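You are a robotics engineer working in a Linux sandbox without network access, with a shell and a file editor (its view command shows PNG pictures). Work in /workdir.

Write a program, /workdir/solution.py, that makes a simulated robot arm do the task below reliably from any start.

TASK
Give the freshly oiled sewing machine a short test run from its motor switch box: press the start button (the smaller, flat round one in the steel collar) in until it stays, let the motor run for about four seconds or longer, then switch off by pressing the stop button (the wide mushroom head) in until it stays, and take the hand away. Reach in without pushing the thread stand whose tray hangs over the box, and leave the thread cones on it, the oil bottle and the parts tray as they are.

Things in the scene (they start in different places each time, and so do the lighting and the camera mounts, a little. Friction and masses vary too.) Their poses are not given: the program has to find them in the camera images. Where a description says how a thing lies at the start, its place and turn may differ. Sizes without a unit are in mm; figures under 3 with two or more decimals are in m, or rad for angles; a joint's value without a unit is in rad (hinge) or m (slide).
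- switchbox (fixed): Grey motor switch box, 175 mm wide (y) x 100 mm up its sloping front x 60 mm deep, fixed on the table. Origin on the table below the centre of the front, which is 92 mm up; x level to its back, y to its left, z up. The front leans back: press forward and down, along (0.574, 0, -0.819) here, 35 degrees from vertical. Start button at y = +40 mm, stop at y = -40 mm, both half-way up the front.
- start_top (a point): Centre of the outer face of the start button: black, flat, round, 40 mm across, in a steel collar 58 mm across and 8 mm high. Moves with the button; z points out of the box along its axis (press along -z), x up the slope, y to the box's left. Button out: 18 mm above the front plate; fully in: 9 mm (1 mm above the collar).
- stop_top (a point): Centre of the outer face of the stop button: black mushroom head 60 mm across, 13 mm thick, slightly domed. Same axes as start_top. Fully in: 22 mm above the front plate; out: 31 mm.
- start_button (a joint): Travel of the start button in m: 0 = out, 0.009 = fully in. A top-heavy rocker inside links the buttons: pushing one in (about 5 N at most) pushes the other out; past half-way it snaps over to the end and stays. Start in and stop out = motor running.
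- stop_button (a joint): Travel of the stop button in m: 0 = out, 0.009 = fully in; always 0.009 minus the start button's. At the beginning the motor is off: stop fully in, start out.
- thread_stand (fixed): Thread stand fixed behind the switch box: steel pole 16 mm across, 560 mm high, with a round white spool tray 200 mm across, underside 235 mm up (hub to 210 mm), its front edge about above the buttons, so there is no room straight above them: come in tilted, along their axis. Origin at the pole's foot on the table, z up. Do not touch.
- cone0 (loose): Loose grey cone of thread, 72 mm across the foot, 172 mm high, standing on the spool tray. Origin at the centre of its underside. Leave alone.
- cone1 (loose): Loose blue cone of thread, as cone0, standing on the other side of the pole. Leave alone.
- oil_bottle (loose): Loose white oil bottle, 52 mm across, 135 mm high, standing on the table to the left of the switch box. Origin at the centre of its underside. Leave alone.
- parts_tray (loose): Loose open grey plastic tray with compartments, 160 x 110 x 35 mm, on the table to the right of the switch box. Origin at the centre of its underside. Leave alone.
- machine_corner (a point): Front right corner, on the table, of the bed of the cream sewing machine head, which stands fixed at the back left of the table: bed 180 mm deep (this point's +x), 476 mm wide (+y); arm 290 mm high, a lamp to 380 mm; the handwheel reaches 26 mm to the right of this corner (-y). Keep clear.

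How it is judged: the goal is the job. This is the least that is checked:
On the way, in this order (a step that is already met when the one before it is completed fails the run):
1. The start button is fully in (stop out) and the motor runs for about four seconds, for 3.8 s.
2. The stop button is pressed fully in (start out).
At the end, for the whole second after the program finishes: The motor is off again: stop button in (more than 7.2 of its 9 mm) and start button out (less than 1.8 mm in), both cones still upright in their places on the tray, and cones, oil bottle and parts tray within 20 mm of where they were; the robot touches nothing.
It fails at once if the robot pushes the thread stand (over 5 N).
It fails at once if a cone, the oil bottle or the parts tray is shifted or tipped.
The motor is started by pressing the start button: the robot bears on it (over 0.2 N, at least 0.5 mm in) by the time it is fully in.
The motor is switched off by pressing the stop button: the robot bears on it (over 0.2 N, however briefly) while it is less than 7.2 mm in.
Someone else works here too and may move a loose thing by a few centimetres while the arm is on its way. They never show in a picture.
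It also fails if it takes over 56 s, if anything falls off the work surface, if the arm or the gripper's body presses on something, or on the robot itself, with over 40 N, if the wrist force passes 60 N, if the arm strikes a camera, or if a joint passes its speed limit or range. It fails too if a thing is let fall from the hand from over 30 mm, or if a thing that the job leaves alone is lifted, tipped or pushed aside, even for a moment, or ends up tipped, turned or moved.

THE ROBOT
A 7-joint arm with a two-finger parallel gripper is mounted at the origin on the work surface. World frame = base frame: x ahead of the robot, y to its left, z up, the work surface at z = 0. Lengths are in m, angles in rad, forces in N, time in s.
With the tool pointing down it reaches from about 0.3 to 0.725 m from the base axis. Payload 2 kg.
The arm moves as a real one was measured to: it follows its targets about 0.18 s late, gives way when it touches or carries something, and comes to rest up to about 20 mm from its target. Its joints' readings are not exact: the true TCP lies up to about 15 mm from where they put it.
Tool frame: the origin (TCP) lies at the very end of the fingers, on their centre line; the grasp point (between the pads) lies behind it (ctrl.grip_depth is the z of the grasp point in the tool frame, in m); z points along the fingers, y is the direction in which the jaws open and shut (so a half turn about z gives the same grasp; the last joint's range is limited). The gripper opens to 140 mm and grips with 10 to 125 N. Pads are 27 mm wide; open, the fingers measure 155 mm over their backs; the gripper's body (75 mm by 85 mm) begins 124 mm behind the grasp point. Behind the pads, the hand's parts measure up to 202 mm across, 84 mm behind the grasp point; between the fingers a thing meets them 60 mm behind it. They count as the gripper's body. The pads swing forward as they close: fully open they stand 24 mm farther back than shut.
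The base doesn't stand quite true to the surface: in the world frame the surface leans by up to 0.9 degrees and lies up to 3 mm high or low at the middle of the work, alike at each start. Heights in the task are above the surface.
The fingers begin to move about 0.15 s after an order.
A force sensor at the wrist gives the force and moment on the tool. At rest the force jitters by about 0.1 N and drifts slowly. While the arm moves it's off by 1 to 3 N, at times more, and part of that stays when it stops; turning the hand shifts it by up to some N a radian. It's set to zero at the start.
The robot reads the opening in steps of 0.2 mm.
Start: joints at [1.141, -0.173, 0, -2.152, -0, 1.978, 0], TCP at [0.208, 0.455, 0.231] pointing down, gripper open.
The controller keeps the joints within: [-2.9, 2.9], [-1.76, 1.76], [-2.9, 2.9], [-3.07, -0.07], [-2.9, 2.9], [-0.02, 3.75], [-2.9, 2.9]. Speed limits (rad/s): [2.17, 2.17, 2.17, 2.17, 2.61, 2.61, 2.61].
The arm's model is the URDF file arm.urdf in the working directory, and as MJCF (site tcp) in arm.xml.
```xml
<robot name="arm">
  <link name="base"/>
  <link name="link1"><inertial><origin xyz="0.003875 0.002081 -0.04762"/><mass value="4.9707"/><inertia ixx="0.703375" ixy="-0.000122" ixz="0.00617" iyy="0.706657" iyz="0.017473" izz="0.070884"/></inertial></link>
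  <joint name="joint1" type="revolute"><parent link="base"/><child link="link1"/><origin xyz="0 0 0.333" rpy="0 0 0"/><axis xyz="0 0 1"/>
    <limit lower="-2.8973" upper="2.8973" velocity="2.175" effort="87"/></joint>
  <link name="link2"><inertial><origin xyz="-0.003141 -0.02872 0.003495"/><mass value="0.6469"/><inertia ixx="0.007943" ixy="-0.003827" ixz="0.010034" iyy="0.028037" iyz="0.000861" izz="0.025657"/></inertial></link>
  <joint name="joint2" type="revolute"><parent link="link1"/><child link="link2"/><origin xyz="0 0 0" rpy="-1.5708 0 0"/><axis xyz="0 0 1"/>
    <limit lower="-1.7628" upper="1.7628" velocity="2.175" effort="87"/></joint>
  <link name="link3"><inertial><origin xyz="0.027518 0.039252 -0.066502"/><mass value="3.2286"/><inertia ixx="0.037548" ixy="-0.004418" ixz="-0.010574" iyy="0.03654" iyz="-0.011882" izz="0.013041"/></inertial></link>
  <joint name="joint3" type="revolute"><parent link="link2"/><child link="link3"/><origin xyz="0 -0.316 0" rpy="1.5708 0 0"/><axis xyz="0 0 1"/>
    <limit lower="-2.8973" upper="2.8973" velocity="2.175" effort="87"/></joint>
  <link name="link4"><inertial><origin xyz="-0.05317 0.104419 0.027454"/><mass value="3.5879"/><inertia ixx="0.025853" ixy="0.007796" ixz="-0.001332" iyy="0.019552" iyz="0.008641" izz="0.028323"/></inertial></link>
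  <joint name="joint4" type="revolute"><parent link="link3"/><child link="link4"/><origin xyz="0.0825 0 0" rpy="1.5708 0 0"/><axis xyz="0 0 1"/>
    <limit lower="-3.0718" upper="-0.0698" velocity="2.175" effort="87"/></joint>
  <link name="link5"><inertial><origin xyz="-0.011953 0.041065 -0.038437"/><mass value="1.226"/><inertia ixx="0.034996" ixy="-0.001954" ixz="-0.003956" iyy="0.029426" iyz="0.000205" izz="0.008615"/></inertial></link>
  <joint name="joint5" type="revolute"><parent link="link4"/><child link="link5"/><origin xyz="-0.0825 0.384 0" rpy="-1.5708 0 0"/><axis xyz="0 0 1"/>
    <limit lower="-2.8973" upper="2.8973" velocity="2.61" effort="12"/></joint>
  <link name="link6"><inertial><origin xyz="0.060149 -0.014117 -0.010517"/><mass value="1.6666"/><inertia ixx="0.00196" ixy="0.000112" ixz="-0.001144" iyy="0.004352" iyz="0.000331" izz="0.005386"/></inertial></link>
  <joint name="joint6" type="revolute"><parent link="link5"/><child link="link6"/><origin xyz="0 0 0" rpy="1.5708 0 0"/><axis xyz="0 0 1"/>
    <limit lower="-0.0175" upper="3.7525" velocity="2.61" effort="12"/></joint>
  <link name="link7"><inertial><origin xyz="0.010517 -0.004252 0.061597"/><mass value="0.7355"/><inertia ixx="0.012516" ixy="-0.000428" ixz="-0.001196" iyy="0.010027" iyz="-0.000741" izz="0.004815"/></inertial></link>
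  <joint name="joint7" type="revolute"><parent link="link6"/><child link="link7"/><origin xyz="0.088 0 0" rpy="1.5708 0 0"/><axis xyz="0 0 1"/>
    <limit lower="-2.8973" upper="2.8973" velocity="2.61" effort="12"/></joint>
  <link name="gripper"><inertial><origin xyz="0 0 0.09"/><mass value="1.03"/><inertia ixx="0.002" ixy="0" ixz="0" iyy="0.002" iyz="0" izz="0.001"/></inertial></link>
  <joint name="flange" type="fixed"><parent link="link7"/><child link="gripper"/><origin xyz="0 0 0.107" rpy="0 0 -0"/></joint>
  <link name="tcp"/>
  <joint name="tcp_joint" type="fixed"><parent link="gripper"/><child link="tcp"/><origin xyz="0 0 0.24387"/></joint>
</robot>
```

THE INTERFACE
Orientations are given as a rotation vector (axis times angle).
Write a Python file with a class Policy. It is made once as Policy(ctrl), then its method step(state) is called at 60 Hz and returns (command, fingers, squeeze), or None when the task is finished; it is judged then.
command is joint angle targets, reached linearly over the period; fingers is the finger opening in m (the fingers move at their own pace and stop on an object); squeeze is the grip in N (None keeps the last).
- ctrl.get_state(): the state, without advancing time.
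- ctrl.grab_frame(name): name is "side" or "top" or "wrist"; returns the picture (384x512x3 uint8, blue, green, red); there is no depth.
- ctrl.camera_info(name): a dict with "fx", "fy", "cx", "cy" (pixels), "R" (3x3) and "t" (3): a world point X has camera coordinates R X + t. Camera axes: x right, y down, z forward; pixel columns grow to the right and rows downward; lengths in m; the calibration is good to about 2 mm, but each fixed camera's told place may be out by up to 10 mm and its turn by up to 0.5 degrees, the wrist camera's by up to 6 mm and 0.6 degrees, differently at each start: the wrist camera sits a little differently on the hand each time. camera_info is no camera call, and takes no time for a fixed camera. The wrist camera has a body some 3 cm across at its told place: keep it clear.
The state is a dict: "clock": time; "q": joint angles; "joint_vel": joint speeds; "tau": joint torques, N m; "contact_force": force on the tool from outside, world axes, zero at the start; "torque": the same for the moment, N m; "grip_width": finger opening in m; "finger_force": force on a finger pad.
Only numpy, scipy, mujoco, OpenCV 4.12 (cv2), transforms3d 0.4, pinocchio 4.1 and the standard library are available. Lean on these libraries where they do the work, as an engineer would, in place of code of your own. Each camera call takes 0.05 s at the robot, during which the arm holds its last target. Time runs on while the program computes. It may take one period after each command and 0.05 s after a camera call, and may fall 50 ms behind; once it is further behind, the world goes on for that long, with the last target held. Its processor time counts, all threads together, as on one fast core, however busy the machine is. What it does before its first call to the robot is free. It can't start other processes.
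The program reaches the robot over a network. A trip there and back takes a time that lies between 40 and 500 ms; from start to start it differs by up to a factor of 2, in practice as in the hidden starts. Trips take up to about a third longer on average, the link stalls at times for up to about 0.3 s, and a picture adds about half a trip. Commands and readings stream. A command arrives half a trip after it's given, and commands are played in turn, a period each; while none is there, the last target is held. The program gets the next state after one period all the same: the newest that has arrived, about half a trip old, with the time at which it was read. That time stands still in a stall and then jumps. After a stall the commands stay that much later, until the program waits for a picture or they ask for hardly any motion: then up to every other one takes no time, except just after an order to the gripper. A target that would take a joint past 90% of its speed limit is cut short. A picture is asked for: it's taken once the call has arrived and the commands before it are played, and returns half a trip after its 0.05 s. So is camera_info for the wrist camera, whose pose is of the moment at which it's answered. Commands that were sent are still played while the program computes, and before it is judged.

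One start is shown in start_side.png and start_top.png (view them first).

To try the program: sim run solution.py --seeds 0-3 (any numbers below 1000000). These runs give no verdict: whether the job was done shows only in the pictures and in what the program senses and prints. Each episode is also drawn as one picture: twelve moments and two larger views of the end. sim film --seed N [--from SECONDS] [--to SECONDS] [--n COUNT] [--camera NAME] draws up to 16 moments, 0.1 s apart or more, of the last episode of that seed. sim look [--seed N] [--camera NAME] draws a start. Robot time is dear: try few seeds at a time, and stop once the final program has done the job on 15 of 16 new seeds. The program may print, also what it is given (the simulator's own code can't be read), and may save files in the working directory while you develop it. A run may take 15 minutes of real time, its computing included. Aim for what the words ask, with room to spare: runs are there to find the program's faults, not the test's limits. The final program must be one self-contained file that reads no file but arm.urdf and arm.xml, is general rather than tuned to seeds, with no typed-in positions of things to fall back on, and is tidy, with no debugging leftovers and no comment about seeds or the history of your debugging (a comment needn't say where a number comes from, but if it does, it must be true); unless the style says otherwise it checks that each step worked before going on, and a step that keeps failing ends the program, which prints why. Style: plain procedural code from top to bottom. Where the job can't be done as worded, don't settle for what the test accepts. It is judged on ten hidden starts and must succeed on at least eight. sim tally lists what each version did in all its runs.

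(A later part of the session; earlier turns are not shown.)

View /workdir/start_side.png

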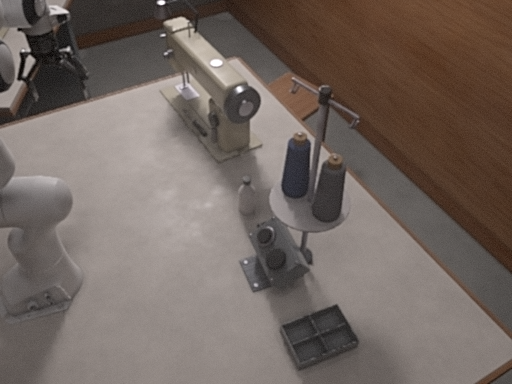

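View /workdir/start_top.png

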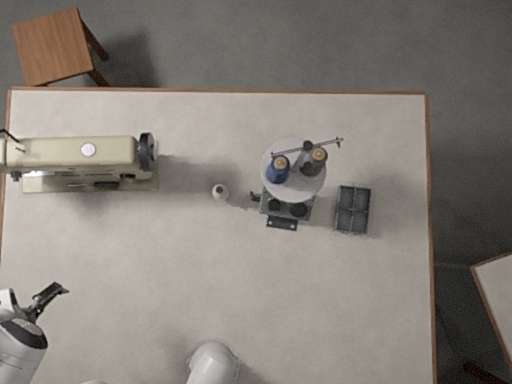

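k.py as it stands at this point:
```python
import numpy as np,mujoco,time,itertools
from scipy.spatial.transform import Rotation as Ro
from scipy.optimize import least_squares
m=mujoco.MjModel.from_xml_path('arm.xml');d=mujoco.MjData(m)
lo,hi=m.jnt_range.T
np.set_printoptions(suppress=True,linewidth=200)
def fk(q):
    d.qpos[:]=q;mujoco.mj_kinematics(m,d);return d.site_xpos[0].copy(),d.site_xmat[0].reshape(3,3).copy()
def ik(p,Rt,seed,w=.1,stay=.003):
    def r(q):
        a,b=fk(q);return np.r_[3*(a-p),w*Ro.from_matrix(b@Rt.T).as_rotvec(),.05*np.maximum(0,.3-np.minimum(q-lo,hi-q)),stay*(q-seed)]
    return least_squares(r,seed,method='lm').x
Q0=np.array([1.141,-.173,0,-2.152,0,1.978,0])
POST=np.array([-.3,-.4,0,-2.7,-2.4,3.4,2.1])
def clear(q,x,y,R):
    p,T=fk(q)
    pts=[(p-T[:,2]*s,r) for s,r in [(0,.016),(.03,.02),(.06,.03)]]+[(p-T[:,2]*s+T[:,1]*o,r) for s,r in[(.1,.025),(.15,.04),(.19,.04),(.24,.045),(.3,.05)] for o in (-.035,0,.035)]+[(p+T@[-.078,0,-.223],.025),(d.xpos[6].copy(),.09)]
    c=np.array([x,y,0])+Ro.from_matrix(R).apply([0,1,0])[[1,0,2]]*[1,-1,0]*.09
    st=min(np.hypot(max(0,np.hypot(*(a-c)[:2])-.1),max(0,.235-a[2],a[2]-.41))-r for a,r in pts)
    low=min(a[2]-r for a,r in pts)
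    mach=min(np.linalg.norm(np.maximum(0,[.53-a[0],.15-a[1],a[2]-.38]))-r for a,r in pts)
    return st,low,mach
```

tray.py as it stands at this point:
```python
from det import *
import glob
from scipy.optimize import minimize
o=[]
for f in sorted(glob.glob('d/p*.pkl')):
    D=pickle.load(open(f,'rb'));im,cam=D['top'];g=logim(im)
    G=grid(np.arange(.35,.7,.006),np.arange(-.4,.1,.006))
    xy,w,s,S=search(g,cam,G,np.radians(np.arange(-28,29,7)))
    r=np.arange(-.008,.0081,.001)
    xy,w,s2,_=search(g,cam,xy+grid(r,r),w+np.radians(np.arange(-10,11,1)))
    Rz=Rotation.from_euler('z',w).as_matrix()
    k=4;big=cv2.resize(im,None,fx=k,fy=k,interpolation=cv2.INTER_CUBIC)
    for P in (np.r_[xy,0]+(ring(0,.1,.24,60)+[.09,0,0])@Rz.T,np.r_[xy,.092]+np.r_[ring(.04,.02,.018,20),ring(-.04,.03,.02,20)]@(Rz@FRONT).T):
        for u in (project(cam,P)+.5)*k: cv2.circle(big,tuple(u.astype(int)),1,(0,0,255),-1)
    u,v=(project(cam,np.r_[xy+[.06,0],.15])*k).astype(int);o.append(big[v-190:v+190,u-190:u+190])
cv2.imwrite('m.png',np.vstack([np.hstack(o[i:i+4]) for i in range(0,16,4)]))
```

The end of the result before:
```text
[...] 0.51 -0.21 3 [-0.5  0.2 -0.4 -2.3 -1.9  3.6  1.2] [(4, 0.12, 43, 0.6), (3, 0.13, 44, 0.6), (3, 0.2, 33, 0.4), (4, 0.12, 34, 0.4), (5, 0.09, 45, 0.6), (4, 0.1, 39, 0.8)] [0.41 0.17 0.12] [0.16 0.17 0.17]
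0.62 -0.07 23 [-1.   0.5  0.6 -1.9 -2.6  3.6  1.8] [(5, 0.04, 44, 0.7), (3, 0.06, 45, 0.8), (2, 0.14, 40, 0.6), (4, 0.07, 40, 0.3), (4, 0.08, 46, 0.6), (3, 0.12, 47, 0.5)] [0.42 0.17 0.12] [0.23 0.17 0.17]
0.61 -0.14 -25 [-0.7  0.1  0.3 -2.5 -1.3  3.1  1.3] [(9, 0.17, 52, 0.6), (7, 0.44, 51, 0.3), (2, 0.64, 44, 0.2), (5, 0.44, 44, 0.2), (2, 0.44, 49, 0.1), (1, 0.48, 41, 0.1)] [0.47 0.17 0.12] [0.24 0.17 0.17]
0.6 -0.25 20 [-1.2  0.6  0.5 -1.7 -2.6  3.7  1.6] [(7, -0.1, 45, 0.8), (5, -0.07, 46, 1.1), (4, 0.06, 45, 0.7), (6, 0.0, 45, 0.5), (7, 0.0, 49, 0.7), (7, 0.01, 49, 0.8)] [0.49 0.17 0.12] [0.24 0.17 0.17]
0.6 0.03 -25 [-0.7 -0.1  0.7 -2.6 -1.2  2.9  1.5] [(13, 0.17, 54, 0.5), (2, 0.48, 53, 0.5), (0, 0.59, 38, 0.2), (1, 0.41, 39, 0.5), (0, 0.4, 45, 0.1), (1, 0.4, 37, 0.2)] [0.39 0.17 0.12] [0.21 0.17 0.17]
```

```bash
cd /workdir; cat > ik3.py <<'E'
from k import *
L,H=lo+.2,hi-.15
def ik(p,Rt,seed,w=.15,stay=.004):
    def r(q):
        a,b=fk(q);return np.r_[3*(a-p),w*Ro.from_matrix(b@Rt.T).as_rotvec(),stay*(q-seed)]
    s=least_squares(r,np.clip(seed,L,H),bounds=(L,H),ftol=1e-4);return s.x
F=dict(A=[-.3,-.4,0,-2.7,-2.4,3.4,2.1],B=[.3,-.4,0,-2.7,2.4,3.4,-2.1],C=[-1.,-.7,.9,-2.8,1.5,2.4,-1.3],D=[1.,-.7,-.9,-2.8,-1.5,2.4,1.3],E=[0,-.4,0,-2.8,0,3,0])
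for x,y,yaw in [(.42,-.1,-15),(.42,-.05,0),(.43,-.16,15),(.465,.03,-25),(.47,.03,20),(.48,-.26,-25),(.48,-.26,15),(.51,-.21,3),(.62,-.07,23),(.61,-.14,-25),(.6,-.25,20),(.6,.03,-25),(.52,-.1,0)]:
    R=Ro.from_euler('ZY',[yaw,-35],degrees=True).as_matrix();Rt=R@np.diag([1,-1,-1]);o=np.array([x,y,.092])
    print(x,y,yaw)
    for n,s in F.items():
        s=np.array(s);s[0]+=np.arctan2(y,x);t=time.time()
        look=ik(o+R@[0,0,.075],Rt,s);t=time.time()-t
        Q=[ik(o+R@[0,0,.14],Rt,look,w=.05,stay=.02),look,ik(o+R@[0,.04,.009],Rt,look,stay=.015),ik(o+R@[0,-.04,.02],Rt,look,stay=.015)]
        print('  ',n,look.round(2),[(round(np.degrees(np.arccos(fk(q)[1][:,2]@Rt[:,2]))),round(clear(q,x,y,R)[0]*1000),np.abs(q-look).max().round(2).item()) for q in Q],round(t,3))
E
python ik3.py
```

```text
0.42 -0.1 -15
   A [-0.71 -0.63  0.2  -2.83 -2.45  3.56  2.32] [(6, 48, 0.25), (0, 45, 0.0), (0, 42, 0.25), (2, 45, 0.27)] 0.061
   B [ 0.19 -0.6  -0.1  -2.82  2.46  3.56 -2.23] [(7, 50, 0.28), (0, 45, 0.0), (2, 37, 0.32), (0, 47, 0.21)] 0.029
   C [-1.35 -1.56  1.04 -2.87  1.32  1.66 -0.85] [(16, 60, 0.26), (15, 27, 0.0), (12, 14, 0.3), (13, 16, 0.24)] 0.041
   D [ 0.95 -1.56 -1.03 -2.87 -1.35  1.61  0.98] [(15, 60, 0.26), (15, 27, 0.0), (12, 14, 0.26), (13, 16, 0.24)] 0.03
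   E [ 0.95 -1.56 -1.03 -2.87 -1.34  1.61  0.97] [(15, 60, 0.26), (15, 27, 0.0), (12, 14, 0.26), (13, 16, 0.24)] 0.054
0.42 -0.05 0
   A [-0.46 -0.58 -0.07 -2.83 -2.49  3.57  2.08] [(7, 44, 0.23), (0, 45, 0.0), (1, 40, 0.26), (2, 44, 0.32)] 0.048
   B [ 0.45 -0.71 -0.36 -2.85  2.42  3.59 -2.47] [(7, 45, 0.33), (0, 45, 0.0), (2, 39, 0.32), (0, 48, 0.21)] 0.049
   C [-1.42 -1.56  0.99 -2.87  1.36  1.49 -1.18] [(15, 60, 0.26), (16, 27, 0.0), (15, 5, 0.27), (12, 22, 0.23)] 0.041
   D [ 0.9  -1.56 -1.06 -2.87 -1.24  1.73  0.65] [(17, 59, 0.26), (16, 26, 0.0), (15, 5, 0.3), (12, 21, 0.26)] 0.035
   E [-1.41 -1.56  0.99 -2.87  1.36  1.5  -1.17] [(15, 60, 0.26), (16, 27, 0.0), (15, 5, 0.27), (12, 22, 0.23)] 0.059
0.43 -0.16 15
   A [ 0.17 -0.43 -1.06 -2.58 -2.7   3.6   1.62] [(17, 60, 0.37), (6, 48, 0.0), (1, 42, 0.41), (2, 48, 0.71)] 0.046
   B [ 0.48 -0.89 -0.8  -2.85  2.01  3.6  -2.7 ] [(22, 59, 0.44), (13, 49, 0.0), (3, 46, 0.35), (9, 50, 0.39)] 0.031
   C [-1.45 -0.81  0.72 -2.87  1.29  2.04 -1.85] [(1, 60, 0.19), (0, 45, 0.0), (4, 36, 0.26), (0, 47, 0.32)] 0.04
   D [ 0.37 -1.56 -1.34 -2.87 -1.24  2.11 -0.18] [(1, 60, 0.26), (1, 44, 0.0), (4, 36, 0.23), (0, 48, 0.19)] 0.038
   E [-1.1  -0.65  0.4  -2.87  1.08  2.27 -1.74] [(1, 60, 0.2), (2, 44, 0.0), (4, 35, 0.3), (0, 47, 0.31)] 0.081
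0.465 0.03 -25
   A [-0.8  -0.83  0.82 -2.77 -2.13  3.6   2.75] [(17, 59, 0.39), (7, 49, 0.0), (3, 44, 0.44), (0, 49, 0.25)] 0.025
   B [-0.45 -0.4   0.97 -2.55  2.75  3.6  -1.84] [(13, 60, 0.35), (2, 46, 0.0), (2, 43, 0.69), (1, 47, 0.26)] 0.028
   C [-0.72 -1.56  1.31 -2.87  1.29  2.08 -0.  ] [(4, 60, 0.27), (3, 42, 0.0), (0, 42, 0.28), (5, 37, 0.2)] 0.047
   D [ 1.39 -1.11 -0.95 -2.87 -1.46  1.77  1.75] [(1, 60, 0.23), (2, 43, 0.0), (0, 42, 0.3), (5, 37, 0.18)] 0.045
   E [ 1.15 -0.87 -0.78 -2.87 -1.31  2.05  1.7 ] [(2, 60, 0.2), (3, 43, 0.0), (0, 42, 0.3), (5, 37, 0.24)] 0.09
0.47 0.03 20
   A [-0.12 -0.34 -0.29 -2.67 -2.37  3.6   1.73] [(9, 60, 0.34), (0, 45, 0.0), (3, 37, 0.24), (2, 43, 0.35)] 0.043
   B [ 0.92 -0.68 -0.77 -2.69  2.32  3.6  -2.7 ] [(11, 60, 0.34), (0, 45, 0.0), (1, 41, 0.32), (1, 48, 0.3)] 0.031
   C [-1.26 -1.37  1.04 -2.87  1.52  1.66 -1.43] [(7, 60, 0.23), (7, 38, 0.0), (6, 27, 0.28), (1, 46, 0.3)] 0.055
   D [ 0.97 -1.56 -1.23 -2.87 -1.37  1.97  0.37] [(8, 60, 0.27), (7, 37, 0.0), (6, 28, 0.27), (1, 47, 0.34)] 0.067
   E [-1.18 -1.25  1.   -2.87  1.46  1.79 -1.42] [(7, 60, 0.23), (7, 38, 0.0), (6, 27, 0.25), (0, 47, 0.32)] 0.068
0.48 -0.26 -25
   A [-0.93 -0.21  0.2  -2.48 -2.48  3.48  2.29] [(2, 60, 0.22), (0, 45, 0.0), (0, 43, 0.18), (2, 44, 0.2)] 0.025
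   B [ 0.26 -0.28 -0.59 -2.49  2.48  3.48 -2.5 ] [(3, 60, 0.24), (0, 45, 0.0), (0, 42, 0.26), (2, 51, 0.2)] 0.046
   C [-1.43 -0.81  1.07 -2.81  1.51  2.54 -1.12] [(2, 60, 0.25), (0, 45, 0.0), (0, 41, 0.37), (1, 46, 0.35)] 0.013
   D [ 0.42 -0.87 -1.15 -2.81 -1.49  2.58  0.91] [(2, 60, 0.27), (0, 45, 0.0), (1, 41, 0.4), (0, 47, 0.3)] 0.033
   E [-0.76 -0.45  0.43 -2.87  0.99  3.   -0.82] [(5, 60, 0.42), (0, 44, 0.0), (2, 38, 0.33), (2, 42, 0.28)] 0.086
0.48 -0.26 15
   A [ 0.75 -0.39 -1.66 -2.29 -2.7   3.6   1.57] [(17, 60, 0.44), (9, 49, 0.0), (2, 45, 0.48), (7, 53, 0.53)] 0.037
   B [-0.66 -0.26 -0.13 -2.61  0.88  2.49 -1.73] [(2, 60, 0.16), (0, 45, 0.0), (1, 41, 0.23), (0, 47, 0.24)] 0.072
   C [-1.64 -0.36  0.81 -2.57  1.15  2.25 -1.89] [(0, 60, 0.2), (0, 45, 0.0), (0, 42, 0.2), (0, 48, 0.34)] 0.025
   D [ 0.58 -1.38 -1.42 -2.57 -1.16  2.23 -0.32] [(1, 60, 0.16), (0, 45, 0.0), (0, 42, 0.2), (0, 48, 0.17)] 0.087
   E [ 0.3  -0.58 -1.13 -2.67  0.04  2.7  -1.13] [(2, 60, 0.21), (0, 45, 0.0), (0, 42, 0.27), (0, 48, 0.45)] 0.107
0.51 -0.21 3
   A [ 0.72 -0.22 -1.46 -2.31 -2.65  3.6   1.91] [(10, 60, 0.42), (1, 45, 0.0), (4, 36, 0.69), (2, 51, 0.59)] 0.059
   B [-0.61 -0.37  0.11 -2.75  1.05  2.74 -1.46] [(3, 60, 0.25), (0, 45, 0.0), (1, 40, 0.29), (1, 46, 0.27)] 0.052
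   C [-1.45 -0.58  0.89 -2.71  1.38  2.37 -1.64] [(1, 60, 0.21), (0, 45, 0.0), (0, 42, 0.26), (0, 48, 0.4)] 0.017
   D [ 0.6  -1.15 -1.37 -2.72 -1.32  2.47  0.18] [(2, 60, 0.2), (0, 45, 0.0), (1, 41, 0.28), (0, 48, 0.21)] 0.03
   E [ 0.18 -0.52 -0.81 -2.84  0.06  2.95 -0.76] [(3, 60, 0.23), (0, 45, 0.0), (1, 40, 0.45), (1, 46, 0.51)] 0.037
0.62 -0.07 23
   A [-1.42  0.3   1.03 -2.08 -2.7   3.6   1.92] [(10, 60, 0.64), (4, 47, 0.0), (1, 45, 0.33), (3, 52, 0.36)] 0.075
   B [-0.15 -0.13 -0.09 -2.51  0.97  2.72 -1.48] [(3, 60, 0.2), (0, 45, 0.0), (1, 41, 0.23), (0, 47, 0.23)] 0.042
   C [-1.28 -0.24  1.   -2.48  1.19  2.55 -1.61] [(0, 60, 0.24), (0, 45, 0.0), (0, 42, 0.33), (1, 49, 0.39)] 0.086
   D [ 1.15 -1.19 -1.48 -2.47 -1.31  2.42  0.09] [(1, 60, 0.18), (0, 45, 0.0), (0, 42, 0.21), (0, 48, 0.16)] 0.087
   E [ 0.06 -0.14 -0.29 -2.52  0.9   2.74 -1.43] [(3, 60, 0.2), (0, 45, 0.0), (1, 40, 0.29), (1, 46, 0.24)] 0.059
0.61 -0.14 -25
   A [-0.05 -0.17 -0.22 -2.61 -1.01  2.99  1.12] [(4, 60, 0.25), (1, 45, 0.0), (1, 40, 0.26), (1, 46, 0.19)] 0.048
   B [ 0.04  0.06 -0.01 -2.18  2.45  3.56 -2.1 ] [(3, 60, 0.21), (0, 45, 0.0), (1, 40, 0.22), (0, 48, 0.13)] 0.05
   C [-1.48 -0.91  1.43 -2.55  1.46  2.58 -0.66] [(2, 60, 0.23), (0, 45, 0.0), (0, 42, 0.26), (1, 47, 0.26)] 0.04
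   D [ 1.04 -0.53 -1.24 -2.55 -1.46  2.58  1.35] [(1, 60, 0.26), (0, 45, 0.0), (0, 41, 0.5), (0, 47, 0.33)] 0.047
   E [-0.84 -0.23  0.65 -2.69 -0.3   3.09  0.56] [(5, 60, 0.26), (0, 45, 0.0), (4, 33, 0.69), (4, 43, 0.33)] 0.06
0.6 -0.25 20
   A [-1.65  0.44  0.97 -1.99 -2.7   3.6   1.67] [(23, 60, 0.46), (11, 51, 0.0), (5, 51, 0.29), (10, 56, 0.29)] 0.052
   B [-0.35  0.02 -0.28 -2.3   0.91  2.49 -1.67] [(2, 60, 0.15), (0, 45, 0.0), (0, 41, 0.18), (0, 47, 0.22)] 0.03
   C [-1.43  0.03  0.82 -2.3   0.87  2.51 -1.64] [(1, 60, 0.21), (0, 45, 0.0), (0, 42, 0.22), (0, 48, 0.27)] 0.069
   D [ 1.01 -1.37 -1.49 -2.26 -1.21  2.24 -0.27] [(1, 60, 0.14), (0, 45, 0.0), (0, 42, 0.16), (0, 48, 0.16)] 0.096
   E [-0.54  0.02 -0.08 -2.3   0.89  2.49 -1.65] [(1, 60, 0.15), (0, 45, 0.0), (0, 41, 0.17), (0, 47, 0.21)] 0.017
0.6 0.03 -25
   A [ 0.15 -0.21  0.01 -2.6  -1.    2.74  1.47] [(3, 60, 0.21), (0, 45, 0.0), (1, 41, 0.27), (1, 46, 0.21)] 0.03
   B [ 1.54  0.29 -1.21 -2.14  2.75  3.6  -1.99] [(10, 60, 0.6), (2, 46, 0.0), (2, 46, 0.46), (1, 50, 0.29)] 0.073
   C [-1.13 -1.16  1.45 -2.55  1.32  2.45 -0.13] [(2, 60, 0.19), (0, 45, 0.0), (0, 42, 0.2), (0, 47, 0.2)] 0.058
   D [ 1.21 -0.37 -0.99 -2.55 -1.29  2.48  1.63] [(0, 60, 0.22), (0, 45, 0.0), (0, 43, 0.47), (0, 47, 0.25)] 0.052
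   E [-0.82 -0.42  1.06 -2.67 -0.14  2.94  0.85] [(4, 60, 0.26), (0, 45, 0.0), (3, 36, 0.99), (0, 47, 0.41)] 0.087
0.52 -0.1 0
   A [-0.44 -0.21 -0.1  -2.53 -2.35  3.54  1.92] [(5, 60, 0.24), (0, 45, 0.0), (2, 38, 0.16), (2, 43, 0.27)] 0.035
   B [ 0.78 -0.45 -0.84 -2.54  2.36  3.53 -2.59] [(5, 60, 0.25), (0, 45, 0.0), (0, 43, 0.3), (1, 50, 0.37)] 0.031
   C [-1.1  -0.81  0.95 -2.85  1.5   2.45 -1.31] [(3, 60, 0.27), (0, 45, 0.0), (0, 41, 0.35), (0, 47, 0.29)] 0.02
   D [ 0.67 -0.99 -1.2  -2.85 -1.44  2.57  0.63] [(3, 60, 0.31), (0, 45, 0.0), (1, 41, 0.36), (0, 47, 0.28)] 0.03
   E [-0.59 -0.53  0.48 -2.87  1.17  2.82 -1.16] [(5, 60, 0.39), (1, 44, 0.0), (2, 37, 0.32), (1, 45, 0.31)] 0.05
```

```bash
cd /workdir; cat > base.py <<'E'
"""Test-run the sewing machine: press start, let the motor run, press stop, withdraw.

The fixed cameras find the switch box roughly; the wrist camera then measures it
from close by, and after each press reads which button is in. The shut fingertips
press along the buttons' axis until the wrist force says that the button is home.

Box coordinates used here: origin at the centre of the front plate, x up the slope,
y to the box's left, z out of the box. A pose is a pair (position, rotation matrix).
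"""
import cv2
import mujoco
import numpy as np
from scipy.optimize import least_squares
from scipy.spatial.transform import Rotation

DT = 1 / 60

# The switch box.
FRONT_TILT = np.radians(35)
FRONT_HEIGHT = 0.092
FRONT_HALF = np.array([0.050, 0.0875])
TRAVEL = 0.009
START = {"name": "start", "y": 0.040, "radius": 0.020, "out": 0.018}
STOP = {"name": "stop", "y": -0.040, "radius": 0.030, "out": 0.031}

# The arm.
MODEL = mujoco.MjModel.from_xml_path("arm.xml")
DATA = mujoco.MjData(MODEL)
Q_MIN, Q_MAX = MODEL.jnt_range.T
PLAN_LIMITS = (Q_MIN + 0.20, Q_MAX - 0.17)
POSTURES = np.array([                   # IK seeds for a tilted hand near the base
    [-0.3, -0.4, 0.0, -2.7, -2.4, 3.4, 2.1],
    [0.3, -0.4, 0.0, -2.7, 2.4, 3.4, -2.1],
    [-0.6, -0.4, 0.5, -2.6, 1.2, 2.5, -1.3],
    [0.6, -0.4, -0.5, -2.6, -1.2, 2.5, 1.3]])
HAND_IN_BOX = np.diag([1.0, -1.0, -1.0])    # fingers along -z, camera on the low side

LOOK_HEIGHT = 0.075
ENTRY_HEIGHT = 0.150
SWING_RADIUS = 0.42


class Abort(Exception):
    """A step failed; the text says why."""


# ---------------------------------------------------------------- kinematics

def tcp_pose(q):
    DATA.qpos[:] = q
    mujoco.mj_kinematics(MODEL, DATA)
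    return DATA.site("tcp").xpos.copy(), DATA.site("tcp").xmat.reshape(3, 3).copy()


def tcp_jacobian(q):
    tcp_pose(q)
    mujoco.mj_comPos(MODEL, DATA)
    jac = np.zeros((6, 7))
    mujoco.mj_jacSite(MODEL, DATA, jac[:3], jac[3:], MODEL.site("tcp").id)
    return jac


def pose_error(goal, q):
    """Shift and turn, in world axes, that would take the TCP at q to the goal pose."""
    pos, rot = tcp_pose(q)
    return np.r_[goal[0] - pos, Rotation.from_matrix(goal[1] @ rot.T).as_rotvec()]


def solve_ik(goal, seed, aim=0.15, stay=0.015):
    """Joints near the seed; near a joint limit the hand's direction gives, not its place."""
    weights = np.repeat([3.0, aim], 3)
    return least_squares(lambda q: np.r_[weights * pose_error(goal, q), stay * (q - seed)],
                         np.clip(seed, *PLAN_LIMITS), bounds=PLAN_LIMITS, ftol=1e-4).x


def box_pose(x, y, yaw):
    return np.array([x, y, FRONT_HEIGHT]), Rotation.from_euler("ZY", [yaw, -FRONT_TILT]).as_matrix()


def to_world(pose, points):
    return pose[0] + np.asarray(points) @ pose[1].T


def hand_pose(box, y, height):
    return to_world(box, [0, y, height]), box[1] @ HAND_IN_BOX


def azimuth(pos):
    return np.arctan2(pos[1], pos[0])


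def choose_posture(box):
    """Joints for the viewing pose, in the posture that best reaches both buttons."""
    options = []
    for seed in POSTURES:
        seed = seed + np.eye(7)[0] * azimuth(box[0])
        q_look = solve_ik(hand_pose(box, 0, LOOK_HEIGHT), seed, stay=0.004)
        cost = 0
        for y, height in ((0, LOOK_HEIGHT), (START["y"], 0.01), (STOP["y"], 0.02)):
            goal = hand_pose(box, y, height)
            q = solve_ik(goal, q_look)
            cramped = np.maximum(0, 0.5 - np.minimum(q - Q_MIN, Q_MAX - q))
            cost += (np.linalg.norm(pose_error(goal, q)) + 0.1 * np.linalg.norm(q - q_look)
                     + 0.2 * cramped.sum() + 0.2 * cramped[3] + 0.02 * abs(q[1]))
        options.append((cost, q_look))
    return min(options, key=lambda option: option[0])[1]


def entry_joints(box, q_look):
    """A pose in front of the box, above the oil bottle, from which the base can swing freely."""
    pos, rot = hand_pose(box, 0, ENTRY_HEIGHT)
    pos[:2] *= min(1, SWING_RADIUS / np.hypot(*pos[:2]))
    return solve_ik((pos, rot), q_look, aim=0.05, stay=0.02)


# -------------------------------------------------------------------- vision

def log_grey(picture):
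    return np.log(cv2.GaussianBlur(picture.astype(np.float32).mean(2), (0, 0), 0.8) + 8)


def project(cam, points):
    local = points @ cam["R"].T + cam["t"]
    return local[..., :2] / local[..., 2:] * [cam["fx"], cam["fy"]] + [cam["cx"], cam["cy"]]


def sample(image, pixels):
    """Image values at a 2-D array of pixel positions."""
    return cv2.remap(image, pixels.astype(np.float32), None, cv2.INTER_LINEAR,
                     borderMode=cv2.BORDER_REPLICATE)


def circle(y, radius, height, count):
    angle = np.linspace(0, 2 * np.pi, count, endpoint=False)
    return np.c_[radius * np.cos(angle), y + radius * np.sin(angle), np.full(count, height)]


def box_probes(margin):
    """Three sets of 12 points, a margin outside the start button, stop button and front plate."""
    half_x, half_y = FRONT_HALF + margin
    along = np.linspace(-0.8, 0.8, 6)
    return np.r_[circle(START["y"], START["radius"] + margin, 0.012, 12),
                 circle(STOP["y"], STOP["radius"] + margin, 0.014, 12),
                 [[-half_x, half_y * a, 0] for a in along],
                 [[half_x * a, half_y, 0] for a in along]]


def box_scores(image, cam, xs, ys, yaws):
    """How well each (yaw, x, y) explains the picture: dark buttons on a grey box on a light table."""
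    places = np.stack(np.meshgrid(xs, ys, [0.0], indexing="ij"), -1).reshape(-1, 1, 3)
    scores = []
    for yaw in yaws:
        inner, outer = (sample(image, project(cam, places + to_world(box_pose(0, 0, yaw), box_probes(m))))
                        for m in (-0.0075, 0.0085))
        contrast = np.tanh((outer - inner) / 0.4).reshape(-1, 3, 12).mean(2)
        scores.append(contrast[:, :2].min(1) + contrast[:, :2].mean(1) + 0.5 * contrast[:, 2])
    return np.reshape(scores, (len(yaws), len(xs), len(ys)))


def best_cell(scores, xs, ys, yaws):
    k, i, j = np.unravel_index(scores.argmax(), scores.shape)
    return np.array([xs[i], ys[j], yaws[k]]), scores[k, i, j]


def search_near(image, cam, guess, reach, step):
    shifts = np.arange(-reach, reach + step / 2, step)
    axes = guess[0] + shifts, guess[1] + shifts, guess[2] + np.radians(np.arange(-12, 13, 2))
    return best_cell(box_scores(image, cam, *axes), *axes)


def find_box(views):
    """(x, y, yaw) of the box and its score, from the fixed cameras' (image, camera) pairs."""
    axes = np.arange(0.33, 0.76, 0.007), np.arange(-0.42, 0.25, 0.007), np.radians(np.arange(-40, 41, 8))
    # The cameras' calibrations disagree by a few cells, so each map is widened before adding.
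    total = sum(grey_dilation(box_scores(*view, *axes), size=(1, 4, 4)) for view in views)
    guess, _ = best_cell(total, *axes)
    places, scores = zip(*(search_near(*view, guess, 0.028, 0.002) for view in views))
    return np.mean(places, axis=0), np.mean(scores)
E
sed -i 's/^from scipy.optimize/from scipy.ndimage import grey_dilation\nfrom scipy.optimize/' base.py
cat > off.py <<'E'
from base import *
import glob,pickle,time,itertools
from k import clear,Q0,fk
import k
for f in sorted(glob.glob('d/p*.pkl')):
    D=pickle.load(open(f,'rb'));t=time.process_time()
    b,s=find_box([(log_grey(D[n][0]),D[n][1]) for n in('side','top')]);print(f,b.round(3),round(s,2),round(time.process_time()-t,2))
for x,y,yaw in itertools.product((.42,.5,.62),(.03,-.1,-.26),(-27,0,25)):
    box=box_pose(x,y,np.radians(yaw));t=time.process_time();look=choose_posture(box);e=entry_joints(box,look);t=time.process_time()-t
    v0=e.copy();v0[0]+=1.141-azimuth(tcp_pose(e)[0])
    C=[np.min([clear(a+(b-a)*t,x,y,box[1]) for t in np.linspace(0,1,30)],0).round(2) for a,b in((Q0,v0),(v0,e),(e,look))]
    Q=[look]+[solve_ik(hand_pose(box,*g),look) for g in((.04,.009),(-.04,.02))]
    print(x,y,yaw,look.round(1),v0[0].round(1),[round(np.degrees(np.arccos(-tcp_pose(q)[1][:,2]@box[1][:,2]))) for q in Q],[round(clear(q,x,y,box[1])[0]*1000) for q in Q],*C,round(t,1))
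E
OMP_NUM_THREADS=1 python off.py
```

```text
d/p0.pkl [ 0.446 -0.163  0.227] 1.77 1.19
d/p1.pkl [ 0.504 -0.101 -0.017] 1.88 1.25
d/p10.pkl [ 0.584 -0.16   0.157] 1.81 1.22
d/p11.pkl [ 0.599 -0.143 -0.367] 1.54 1.34
d/p12.pkl [ 0.516 -0.005 -0.052] 1.81 1.22
d/p13.pkl [ 0.58  -0.02  -0.279] 1.78 1.31
d/p14.pkl [ 0.617 -0.074  0.367] 2.02 1.38
d/p15.pkl [ 0.488 -0.078 -0.471] 1.73 1.25
d/p2.pkl [ 0.483 -0.121  0.157] 2.1 1.32
d/p3.pkl [ 0.432 -0.119 -0.157] 1.87 1.25
d/p4.pkl [ 0.482 -0.198 -0.297] 1.73 1.21
d/p5.pkl [ 0.465  0.017 -0.122] 1.97 1.19
d/p6.pkl [ 0.549 -0.114 -0.297] 1.94 1.23
d/p7.pkl [ 0.504 -0.216 -0.017] 1.76 1.34
d/p8.pkl [ 0.509 -0.067  0.07 ] 1.7 1.3
d/p9.pkl [ 0.481 -0.256 -0.401] 1.36 1.32
0.42 0.03 -27 [-0.2 -0.5  0.8 -2.7  2.7  3.6 -1.7] 1.1 [6, 2, 1] [48, 42, 47] [0.33 0.19 0.25] [0.05 0.19 0.16] [0.05 0.14 0.16] 0.5
0.42 0.03 0 [-0.4 -0.7  0.3 -2.9 -2.4  3.6  2.4] 0.8 [0, 0, 1] [45, 42, 45] [0.25 0.19 0.13] [0.04 0.19 0.16] [0.04 0.14 0.18] 0.5
0.42 0.03 25 [ 0.1 -0.5 -0.6 -2.7 -2.7  3.6  1.9] 1.1 [2, 1, 2] [46, 41, 45] [0.12 0.19 0.07] [0.03 0.19 0.16] [0.04 0.14 0.19] 0.5
0.42 -0.1 -27 [-0.1 -0.5  0.3 -2.8  2.5  3.6 -1.9] 1.2 [0, 3, 1] [45, 35, 46] [0.38 0.19 0.25] [0.04 0.19 0.16] [0.04 0.14 0.2 ] 0.7
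0.42 -0.1 0 [-0.4 -0.5 -0.3 -2.8 -2.5  3.6  1.9] 1.0 [0, 1, 2] [45, 40, 43] [0.22 0.19 0.09] [0.04 0.19 0.16] [0.04 0.14 0.28] 0.5
0.42 -0.1 25 [-1.5 -1.   0.8 -2.9  1.3  1.8 -2. ] -0.1 [2, 7, 0] [44, 32, 47] [0.21 0.2  0.24] [0.02 0.2  0.17] [0.04 0.14 0.29] 0.6
0.42 -0.26 -27 [-0.9 -0.4  0.  -2.6 -2.4  3.5  2.1] 0.8 [0, 1, 3] [45, 40, 42] [0.4 0.2 0.1] [0.06 0.2  0.13] [0.04 0.14 0.34] 0.5
0.42 -0.26 0 [-1.2 -0.6  0.4 -2.8  1.1  2.4 -1.7] 0.6 [0, 1, 0] [45, 41, 47] [0.38 0.2  0.24] [0.04 0.2  0.11] [0.04 0.14 0.39] 0.5
0.42 -0.26 25 [-1.3 -0.3  0.3 -2.6  0.9  2.2 -2. ] 0.5 [0, 0, 0] [45, 42, 48] [0.33 0.2  0.18] [-0.02  0.2   0.08] [0.04 0.14 0.44] 0.6
0.5 0.03 -27 [ 0.7 -0.5 -0.4 -2.8 -1.1  2.5  1.6] 1.7 [0, 0, 1] [45, 41, 47] [0.4  0.2  0.25] [0.07 0.2  0.11] [0.04 0.14 0.09] 0.5
0.5 0.03 0 [-0.5 -0.4  0.4 -2.6 -2.4  3.5  2.4] 0.7 [0, 1, 2] [45, 43, 44] [0.32 0.2  0.12] [0.06 0.2  0.12] [0.04 0.14 0.12] 0.5
0.5 0.03 25 [ 0.4 -0.3 -0.8 -2.5 -2.5  3.6  1.8] 1.4 [1, 3, 4] [45, 37, 41] [0.17 0.2  0.07] [0.05 0.2  0.11] [0.05 0.14 0.14] 0.4
0.5 -0.1 -27 [-0.1 -0.2  0.3 -2.6  2.3  3.6 -1.8] 1.3 [0, 2, 2] [45, 37, 44] [0.46 0.2  0.25] [0.07 0.2  0.12] [0.04 0.14 0.13] 0.4
0.5 -0.1 0 [-0.4 -0.3 -0.1 -2.6 -2.4  3.5  1.9] 0.9 [0, 2, 2] [45, 38, 42] [0.29 0.2  0.09] [0.07 0.2  0.11] [0.04 0.14 0.23] 0.5
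0.5 -0.1 25 [-0.8 -0.5  0.4 -2.8  1.1  2.4 -1.7] 0.5 [0, 1, 0] [45, 41, 47] [0.28 0.2  0.23] [0.05 0.2  0.11] [0.04 0.14 0.26] 0.5
0.5 -0.26 -27 [-1.1 -0.5  0.8 -2.8  1.3  2.9 -0.9] 0.5 [0, 1, 2] [45, 40, 44] [0.53 0.2  0.25] [0.12 0.2  0.12] [0.04 0.14 0.25] 0.3
0.5 -0.26 0 [-1.1 -0.4  0.5 -2.7  1.2  2.6 -1.6] 0.5 [0, 1, 0] [45, 41, 47] [0.44 0.2  0.25] [0.11 0.2  0.11] [0.04 0.14 0.34] 0.5
0.5 -0.26 25 [-1.2 -0.1  0.4 -2.4  0.9  2.3 -1.9] 0.5 [0, 0, 0] [45, 42, 48] [0.38 0.2  0.18] [0.06 0.2  0.09] [0.04 0.14 0.42] 0.4
0.62 0.03 -27 [ 0.7 -0.2 -0.5 -2.5 -1.1  2.6  1.5] 1.7 [0, 0, 0] [45, 42, 47] [0.49 0.2  0.25] [0.18 0.2  0.11] [ 0.04  0.14 -0.01] 0.4
0.62 0.03 0 [ 0.8 -0.3 -0.8 -2.6 -1.1  3.   0.9] 1.7 [0, 0, 2] [45, 41, 49] [0.44 0.2  0.25] [0.18 0.2  0.11] [0.04 0.14 0.05] 0.4
0.62 0.03 25 [-0.6 -0.2  0.6 -2.6  1.1  2.8 -1.4] 0.6 [0, 1, 0] [45, 41, 47] [0.35 0.2  0.25] [0.17 0.2  0.11] [0.04 0.14 0.11] 0.7
0.62 -0.1 -27 [ 0.5 -0.2 -0.6 -2.6 -1.1  2.8  1.3] 1.7 [0, 0, 1] [45, 41, 46] [0.54 0.2  0.25] [0.18 0.2  0.11] [0.04 0.14 0.1 ] 0.4
0.62 -0.1 0 [-0.8 -0.2  0.7 -2.6  1.1  3.  -1.1] 0.6 [0, 0, 1] [45, 42, 47] [0.46 0.2  0.25] [0.18 0.2  0.11] [0.04 0.14 0.17] 0.6
0.62 -0.1 25 [-0.8 -0.1  0.5 -2.4  1.   2.6 -1.6] 0.5 [0, 0, 0] [45, 41, 48] [0.38 0.2  0.22] [0.17 0.2  0.11] [0.04 0.14 0.24] 0.3
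0.62 -0.26 -27 [-0.3 -0.1 -0.2 -2.5 -0.7  3.1  0.7] 1.4 [1, 1, 1] [46, 40, 49] [0.61 0.2  0.25] [0.23 0.2  0.11] [0.05 0.14 0.23] 0.6
0.62 -0.26 0 [-1.  -0.   0.5 -2.4  1.   2.8 -1.3] 0.6 [0, 0, 0] [45, 42, 48] [0.53 0.2  0.25] [0.22 0.2  0.11] [0.04 0.14 0.28] 0.5
0.62 -0.26 25 [-1.   0.1  0.4 -2.2  0.8  2.4 -1.7] 0.5 [0, 0, 0] [45, 42, 48] [0.47 0.2  0.19] [0.17 0.2  0.09] [0.04 0.14 0.37] 0.4
```

```bash
cd /workdir; python - <<'E'
s=open('base.py').read()
s=s.replace("""    pos[:2] *= min(1, SWING_RADIUS / np.hypot(*pos[:2]))
    return solve_ik((pos, rot), q_look, aim=0.05, stay=0.02)""","""    back = box[1][:2, 0] / np.cos(FRONT_TILT)
    tray_edge = np.linalg.norm(box[0][:2] + TRAY_RADIUS * back) - TRAY_RADIUS
    pos[:2] *= min(SWING_RADIUS, tray_edge - SWING_GAP) / np.hypot(*pos[:2])
    return solve_ik((pos, rot), q_look, aim=0.05, stay=0.02)""")
s=s.replace("SWING_RADIUS = 0.42\n","SWING_RADIUS = 0.42\nSWING_GAP = 0.09\nTRAY_RADIUS = 0.10\n")
open('base.py','w').write(s)
E
sed -i 's/^for f in sorted.*/for f in []:/' off.py; OMP_NUM_THREADS=1 python off.py
cp base.py t1.py; cat >> t1.py <<'E'

import pickle,os
LOG=[];PICS=[]
def run(ctrl):
    st=ctrl.get_state();q=np.array(st['q'])
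    views=[(log_grey(ctrl.grab_frame(n)),ctrl.camera_info(n)) for n in('side','top')]
    b,s=find_box(views);print(b,s)
    box=box_pose(*b);look=choose_posture(box);e=entry_joints(box,look)
    v0=e.copy();v0[0]+=azimuth(tcp_pose(q)[0])-azimuth(tcp_pose(e)[0])
    print(look.round(2))
    bias=np.zeros(7)
    def go(a,b,T):
        for t in np.linspace(0,1,int(T*60)):
            yield a+(b-a)*t*t*(3-2*t)+bias
    for a,c in((q,v0),(v0,e),(e,look)):
        yield from go(a,c,max(1.5,np.abs(c-a).max()/.9))
    yield from go(look,look,1.2)
    def rep(n,g):
        qq=LOG[-1][0]['q'];print(n,LOG[-1][0]['clock'],(pose_error(tcp_pose(g),qq)*1000).round(),(g-qq).round(3),LOG[-1][0]['contact_force'].round(1))
    def pic(): PICS.append((ctrl.grab_frame('wrist'),ctrl.camera_info('wrist'),ctrl.get_state()))
    rep('look',look);pic()
    prev=look
    for y,h in((0,.075),(.04,.06),(-.04,.07)):
        g=solve_ik(hand_pose(box,y,h),look)
        if y: yield from go(prev,g,1);yield from go(g,g,.7);rep('arr',g)
        for i in range(150):
            bias+=1.2*DT*(g-LOG[-1][0]['q']);yield g+bias
        rep('int',g);pic();prev=g
    pickle.dump((b,LOG,PICS),open('d/t%d.pkl'%round(b[0]*1000),'wb'))
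class Policy:
    def __init__(s,ctrl): s.g=run(ctrl)
    def step(s,st):
        LOG.append([st,None]);q=next(s.g,None)
        if q is None: return None
        LOG[-1][1]=q
        return q,0.0,40
E
sim run t1.py --seeds 0-2; ls d/t*
```

```text
0.42 0.03 -27 [-0.2 -0.5  0.8 -2.7  2.7  3.6 -1.7] 1.1 [6, 2, 1] [48, 42, 47] [0.33 0.18 0.25] [0.06 0.18 0.17] [0.05 0.14 0.16] 0.4
0.42 0.03 0 [-0.4 -0.7  0.3 -2.9 -2.4  3.6  2.4] 0.8 [0, 0, 1] [45, 42, 45] [0.25 0.18 0.13] [0.04 0.18 0.16] [0.04 0.14 0.18] 0.4
0.42 0.03 25 [ 0.1 -0.5 -0.6 -2.7 -2.7  3.6  1.9] 1.1 [2, 1, 2] [46, 41, 45] [0.12 0.18 0.07] [0.03 0.18 0.16] [0.05 0.14 0.19] 0.4
0.42 -0.1 -27 [-0.1 -0.5  0.3 -2.8  2.5  3.6 -1.9] 1.2 [0, 3, 1] [45, 35, 46] [0.38 0.19 0.25] [0.05 0.19 0.16] [0.04 0.14 0.2 ] 0.3
0.42 -0.1 0 [-0.4 -0.5 -0.3 -2.8 -2.5  3.6  1.9] 1.0 [0, 1, 2] [45, 40, 43] [0.22 0.19 0.09] [0.04 0.19 0.16] [0.04 0.14 0.28] 0.3
0.42 -0.1 25 [-1.5 -1.   0.8 -2.9  1.3  1.8 -2. ] -0.1 [2, 7, 0] [44, 32, 47] [0.2  0.2  0.25] [0.05 0.2  0.2 ] [0.04 0.14 0.29] 0.4
0.42 -0.26 -27 [-0.9 -0.4  0.  -2.6 -2.4  3.5  2.1] 0.9 [0, 1, 3] [45, 40, 42] [0.39 0.2  0.11] [0.07 0.2  0.13] [0.04 0.14 0.34] 0.5
0.42 -0.26 0 [-1.2 -0.6  0.4 -2.8  1.1  2.4 -1.7] 0.5 [0, 1, 0] [45, 41, 47] [0.37 0.2  0.24] [0.07 0.2  0.14] [0.04 0.14 0.39] 0.6
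0.42 -0.26 25 [-1.3 -0.3  0.3 -2.6  0.9  2.2 -2. ] 0.5 [0, 0, 0] [45, 42, 48] [0.3  0.2  0.19] [0.03 0.2  0.13] [0.04 0.14 0.44] 0.4
0.5 0.03 -27 [ 0.7 -0.5 -0.4 -2.8 -1.1  2.5  1.6] 1.8 [0, 0, 1] [45, 41, 47] [0.4  0.2  0.25] [0.09 0.2  0.14] [0.04 0.14 0.09] 0.4
0.5 0.03 0 [-0.5 -0.4  0.4 -2.6 -2.4  3.5  2.4] 0.7 [0, 1, 2] [45, 43, 44] [0.32 0.2  0.13] [0.07 0.2  0.12] [0.04 0.14 0.12] 0.4
0.5 0.03 25 [ 0.4 -0.3 -0.8 -2.5 -2.5  3.6  1.8] 1.3 [1, 3, 4] [45, 37, 41] [0.17 0.2  0.07] [0.07 0.2  0.13] [0.05 0.14 0.14] 0.4
0.5 -0.1 -27 [-0.1 -0.2  0.3 -2.6  2.3  3.6 -1.8] 1.3 [0, 2, 2] [45, 37, 44] [0.46 0.2  0.25] [0.07 0.2  0.12] [0.04 0.14 0.13] 0.4
0.5 -0.1 0 [-0.4 -0.3 -0.1 -2.6 -2.4  3.5  1.9] 0.9 [0, 2, 2] [45, 38, 42] [0.29 0.2  0.09] [0.07 0.2  0.12] [0.04 0.14 0.23] 0.4
0.5 -0.1 25 [-0.8 -0.5  0.4 -2.8  1.1  2.4 -1.7] 0.5 [0, 1, 0] [45, 41, 47] [0.28 0.2  0.23] [0.07 0.2  0.13] [0.04 0.14 0.26] 0.4
0.5 -0.26 -27 [-1.1 -0.5  0.8 -2.8  1.3  2.9 -0.9] 0.5 [0, 1, 2] [45, 40, 44] [0.53 0.2  0.25] [0.12 0.2  0.12] [0.04 0.14 0.25] 0.4
0.5 -0.26 0 [-1.1 -0.4  0.5 -2.7  1.2  2.6 -1.6] 0.5 [0, 1, 0] [45, 41, 47] [0.44 0.2  0.25] [0.11 0.2  0.11] [0.04 0.14 0.34] 0.4
0.5 -0.26 25 [-1.2 -0.1  0.4 -2.4  0.9  2.3 -1.9] 0.5 [0, 0, 0] [45, 42, 48] [0.38 0.2  0.18] [0.06 0.2  0.09] [0.04 0.14 0.42] 0.4
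0.62 0.03 -27 [ 0.7 -0.2 -0.5 -2.5 -1.1  2.6  1.5] 1.7 [0, 0, 0] [45, 42, 47] [0.49 0.2  0.25] [0.18 0.2  0.11] [ 0.04  0.14 -0.01] 0.6
0.62 0.03 0 [ 0.8 -0.3 -0.8 -2.6 -1.1  3.   0.9] 1.7 [0, 0, 2] [45, 41, 49] [0.44 0.2  0.25] [0.18 0.2  0.11] [0.04 0.14 0.05] 0.4
0.62 0.03 25 [-0.6 -0.2  0.6 -2.6  1.1  2.8 -1.4] 0.6 [0, 1, 0] [45, 41, 47] [0.35 0.2  0.25] [0.17 0.2  0.11] [0.04 0.14 0.11] 0.4
0.62 -0.1 -27 [ 0.5 -0.2 -0.6 -2.6 -1.1  2.8  1.3] 1.7 [0, 0, 1] [45, 41, 46] [0.54 0.2  0.25] [0.18 0.2  0.11] [0.04 0.14 0.1 ] 0.3
0.62 -0.1 0 [-0.8 -0.2  0.7 -2.6  1.1  3.  -1.1] 0.6 [0, 0, 1] [45, 42, 47] [0.46 0.2  0.25] [0.18 0.2  0.11] [0.04 0.14 0.17] 0.5
0.62 -0.1 25 [-0.8 -0.1  0.5 -2.4  1.   2.6 -1.6] 0.5 [0, 0, 0] [45, 41, 48] [0.38 0.2  0.22] [0.17 0.2  0.11] [0.04 0.14 0.24] 0.4
0.62 -0.26 -27 [-0.3 -0.1 -0.2 -2.5 -0.7  3.1  0.7] 1.4 [1, 1, 1] [46, 40, 49] [0.61 0.2  0.25] [0.23 0.2  0.11] [0.05 0.14 0.23] 0.5
0.62 -0.26 0 [-1.  -0.   0.5 -2.4  1.   2.8 -1.3] 0.6 [0, 0, 0] [45, 42, 48] [0.53 0.2  0.25] [0.22 0.2  0.11] [0.04 0.14 0.28] 0.4
0.62 -0.26 25 [-1.   0.1  0.4 -2.2  0.8  2.4 -1.7] 0.5 [0, 0, 0] [45, 42, 48] [0.47 0.2  0.19] [0.17 0.2  0.09] [0.04 0.14 0.37] 0.5
seed 0: ran (21.84 s, 0.62 s of it while the program computed)
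  peaks (forces smoothed over 0.04 s; joint_speed as a share of its limit): {'wrist_N': 1.22, 'joint_speed': 0.64}
  printed:
    [ 0.432      -0.119      -0.15707963] 1.86802
    [-0.59 -0.5  -0.05 -2.77 -2.46  3.54  2.09]
    look 8.275 [ 7. -5.  4. -8. -9. -1.] [-0.015  0.009  0.011  0.012  0.025 -0.003 -0.027] [ 0.7 -0.4  0.3]
    int 11.0917 [ 0. -0.  0. -0. -0. -0.] [ 0. -0. -0. -0.  0. -0. -0.] [ 0.4 -0.4  0.6]
    arr 13.15 [ -2.   6.  -2.  11.  -5. -13.] [ 0.027 -0.012 -0.008 -0.015 -0.007 -0.013  0.038] [ 0.7 -0.6  0.5]
    int 15.65 [-1. -1.  2. -3. -3. -0.] [ 0.004 -0.008 -0.008 -0.003 -0.007  0.001  0.002] [ 0.7 -1.   0.3]
    arr 17.675 [-3.  1. -2. 11. 25. 40.] [-0.003  0.035 -0.01   0.034 -0.02   0.044 -0.022] [ 0.3 -0.7  0.2]
    int 20.1833 [-0. -0.  0. -0. -0. -2.] [-0.003 -0.002  0.001 -0.001  0.001  0.    -0.001] [ 0.6 -0.4  0.4]
seed 1: ran (19.95 s, 0.68 s of it while the program computed)
  peaks (forces smoothed over 0.04 s; joint_speed as a share of its limit): {'wrist_N': 1.66, 'joint_speed': 0.64}
  printed:
    [ 0.483      -0.121       0.15707963] 2.0954561
    [-1.14 -0.75  0.74 -2.87  1.35  2.32 -1.57]
    look 6.8833 [  7.  -1.   2. -11. -20.  -1.] [ 0.016  0.013 -0.     0.002  0.027  0.032 -0.019] [-0.7  0.2 -0.1]
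    int 9.6 [ 1. -0.  1. -0. -1. -0.] [-0.002  0.     0.001  0.002 -0.    -0.     0.   ] [-0.6  0.1 -0.1]
    arr 11.5 [-1.  7.  2. 27.  8. -8.] [-0.006 -0.02  -0.001  0.001 -0.007 -0.041  0.031] [-0.4 -0.1 -0.3]
    int 14.0 [-1. -0. -0. -1.  4.  1.] [ 0.     0.    -0.001  0.001 -0.007 -0.001  0.002] [-0.4 -0.  -0.1]
    arr 15.9083 [ -1.  -7.  -4. -21.   7.  16.] [ 0.019  0.04  -0.023  0.007 -0.024  0.042 -0.026] [-0.8  0.3 -0.3]
    int 18.4 [-0.  0. -0. -1.  0.  0.] [ 0.001 -0.001 -0.001 -0.001 -0.     0.001 -0.   ] [-0.4 -0.  -0.2]
seed 2: ran (21.61 s, 0.68 s of it while the program computed)
  peaks (forces smoothed over 0.04 s; joint_speed as a share of its limit): {'wrist_N': 3.43, 'joint_speed': 0.63}
  printed:
    [ 0.504      -0.101      -0.01745329] 1.8802452
    [-0.44 -0.26 -0.11 -2.58 -2.37  3.53  1.94]
    look 8.05 [  9.  -0.   5.  -6. -14.   4.] [ 0.002  0.007  0.003  0.012  0.023 -0.005 -0.021] [-0.3 -0.1 -0. ]
    int 10.8583 [ 0.  0.  0. -0. -0. -0.] [ 0. -0. -0. -0.  0. -0. -0.] [-0.3 -0.2 -0. ]
    arr 12.8417 [ -5.   1.  -2.   9.   1. -23.] [ 0.    -0.015  0.001 -0.017 -0.005 -0.007  0.029] [ 0.1 -0.3  0. ]
    int 15.3417 [-0. -0.  1. -2. -1.  1.] [ 0.    -0.003  0.    -0.001 -0.005 -0.     0.003] [-0.2 -0.   0. ]
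    arr 17.35 [-3. -2. -3. 16. 22. 35.] [-0.01   0.039 -0.016  0.034 -0.006  0.051 -0.037] [-0.1  0.1 -0. ]
    int 19.8583 [-1. -0. -0. -2.  1.  1.] [ 0.    -0.001  0.     0.001 -0.006  0.     0.003] [-0.3 -0.1 -0.1]
seed 0 drawn, picture: /workdir/pics/film_19_0.png
seed 1 drawn, picture: /workdir/pics/film_19_1.png
seed 2 drawn, picture: /workdir/pics/film_19_2.png
3 run
d/t432.pkl
d/t483.pkl
d/t504.pkl
```

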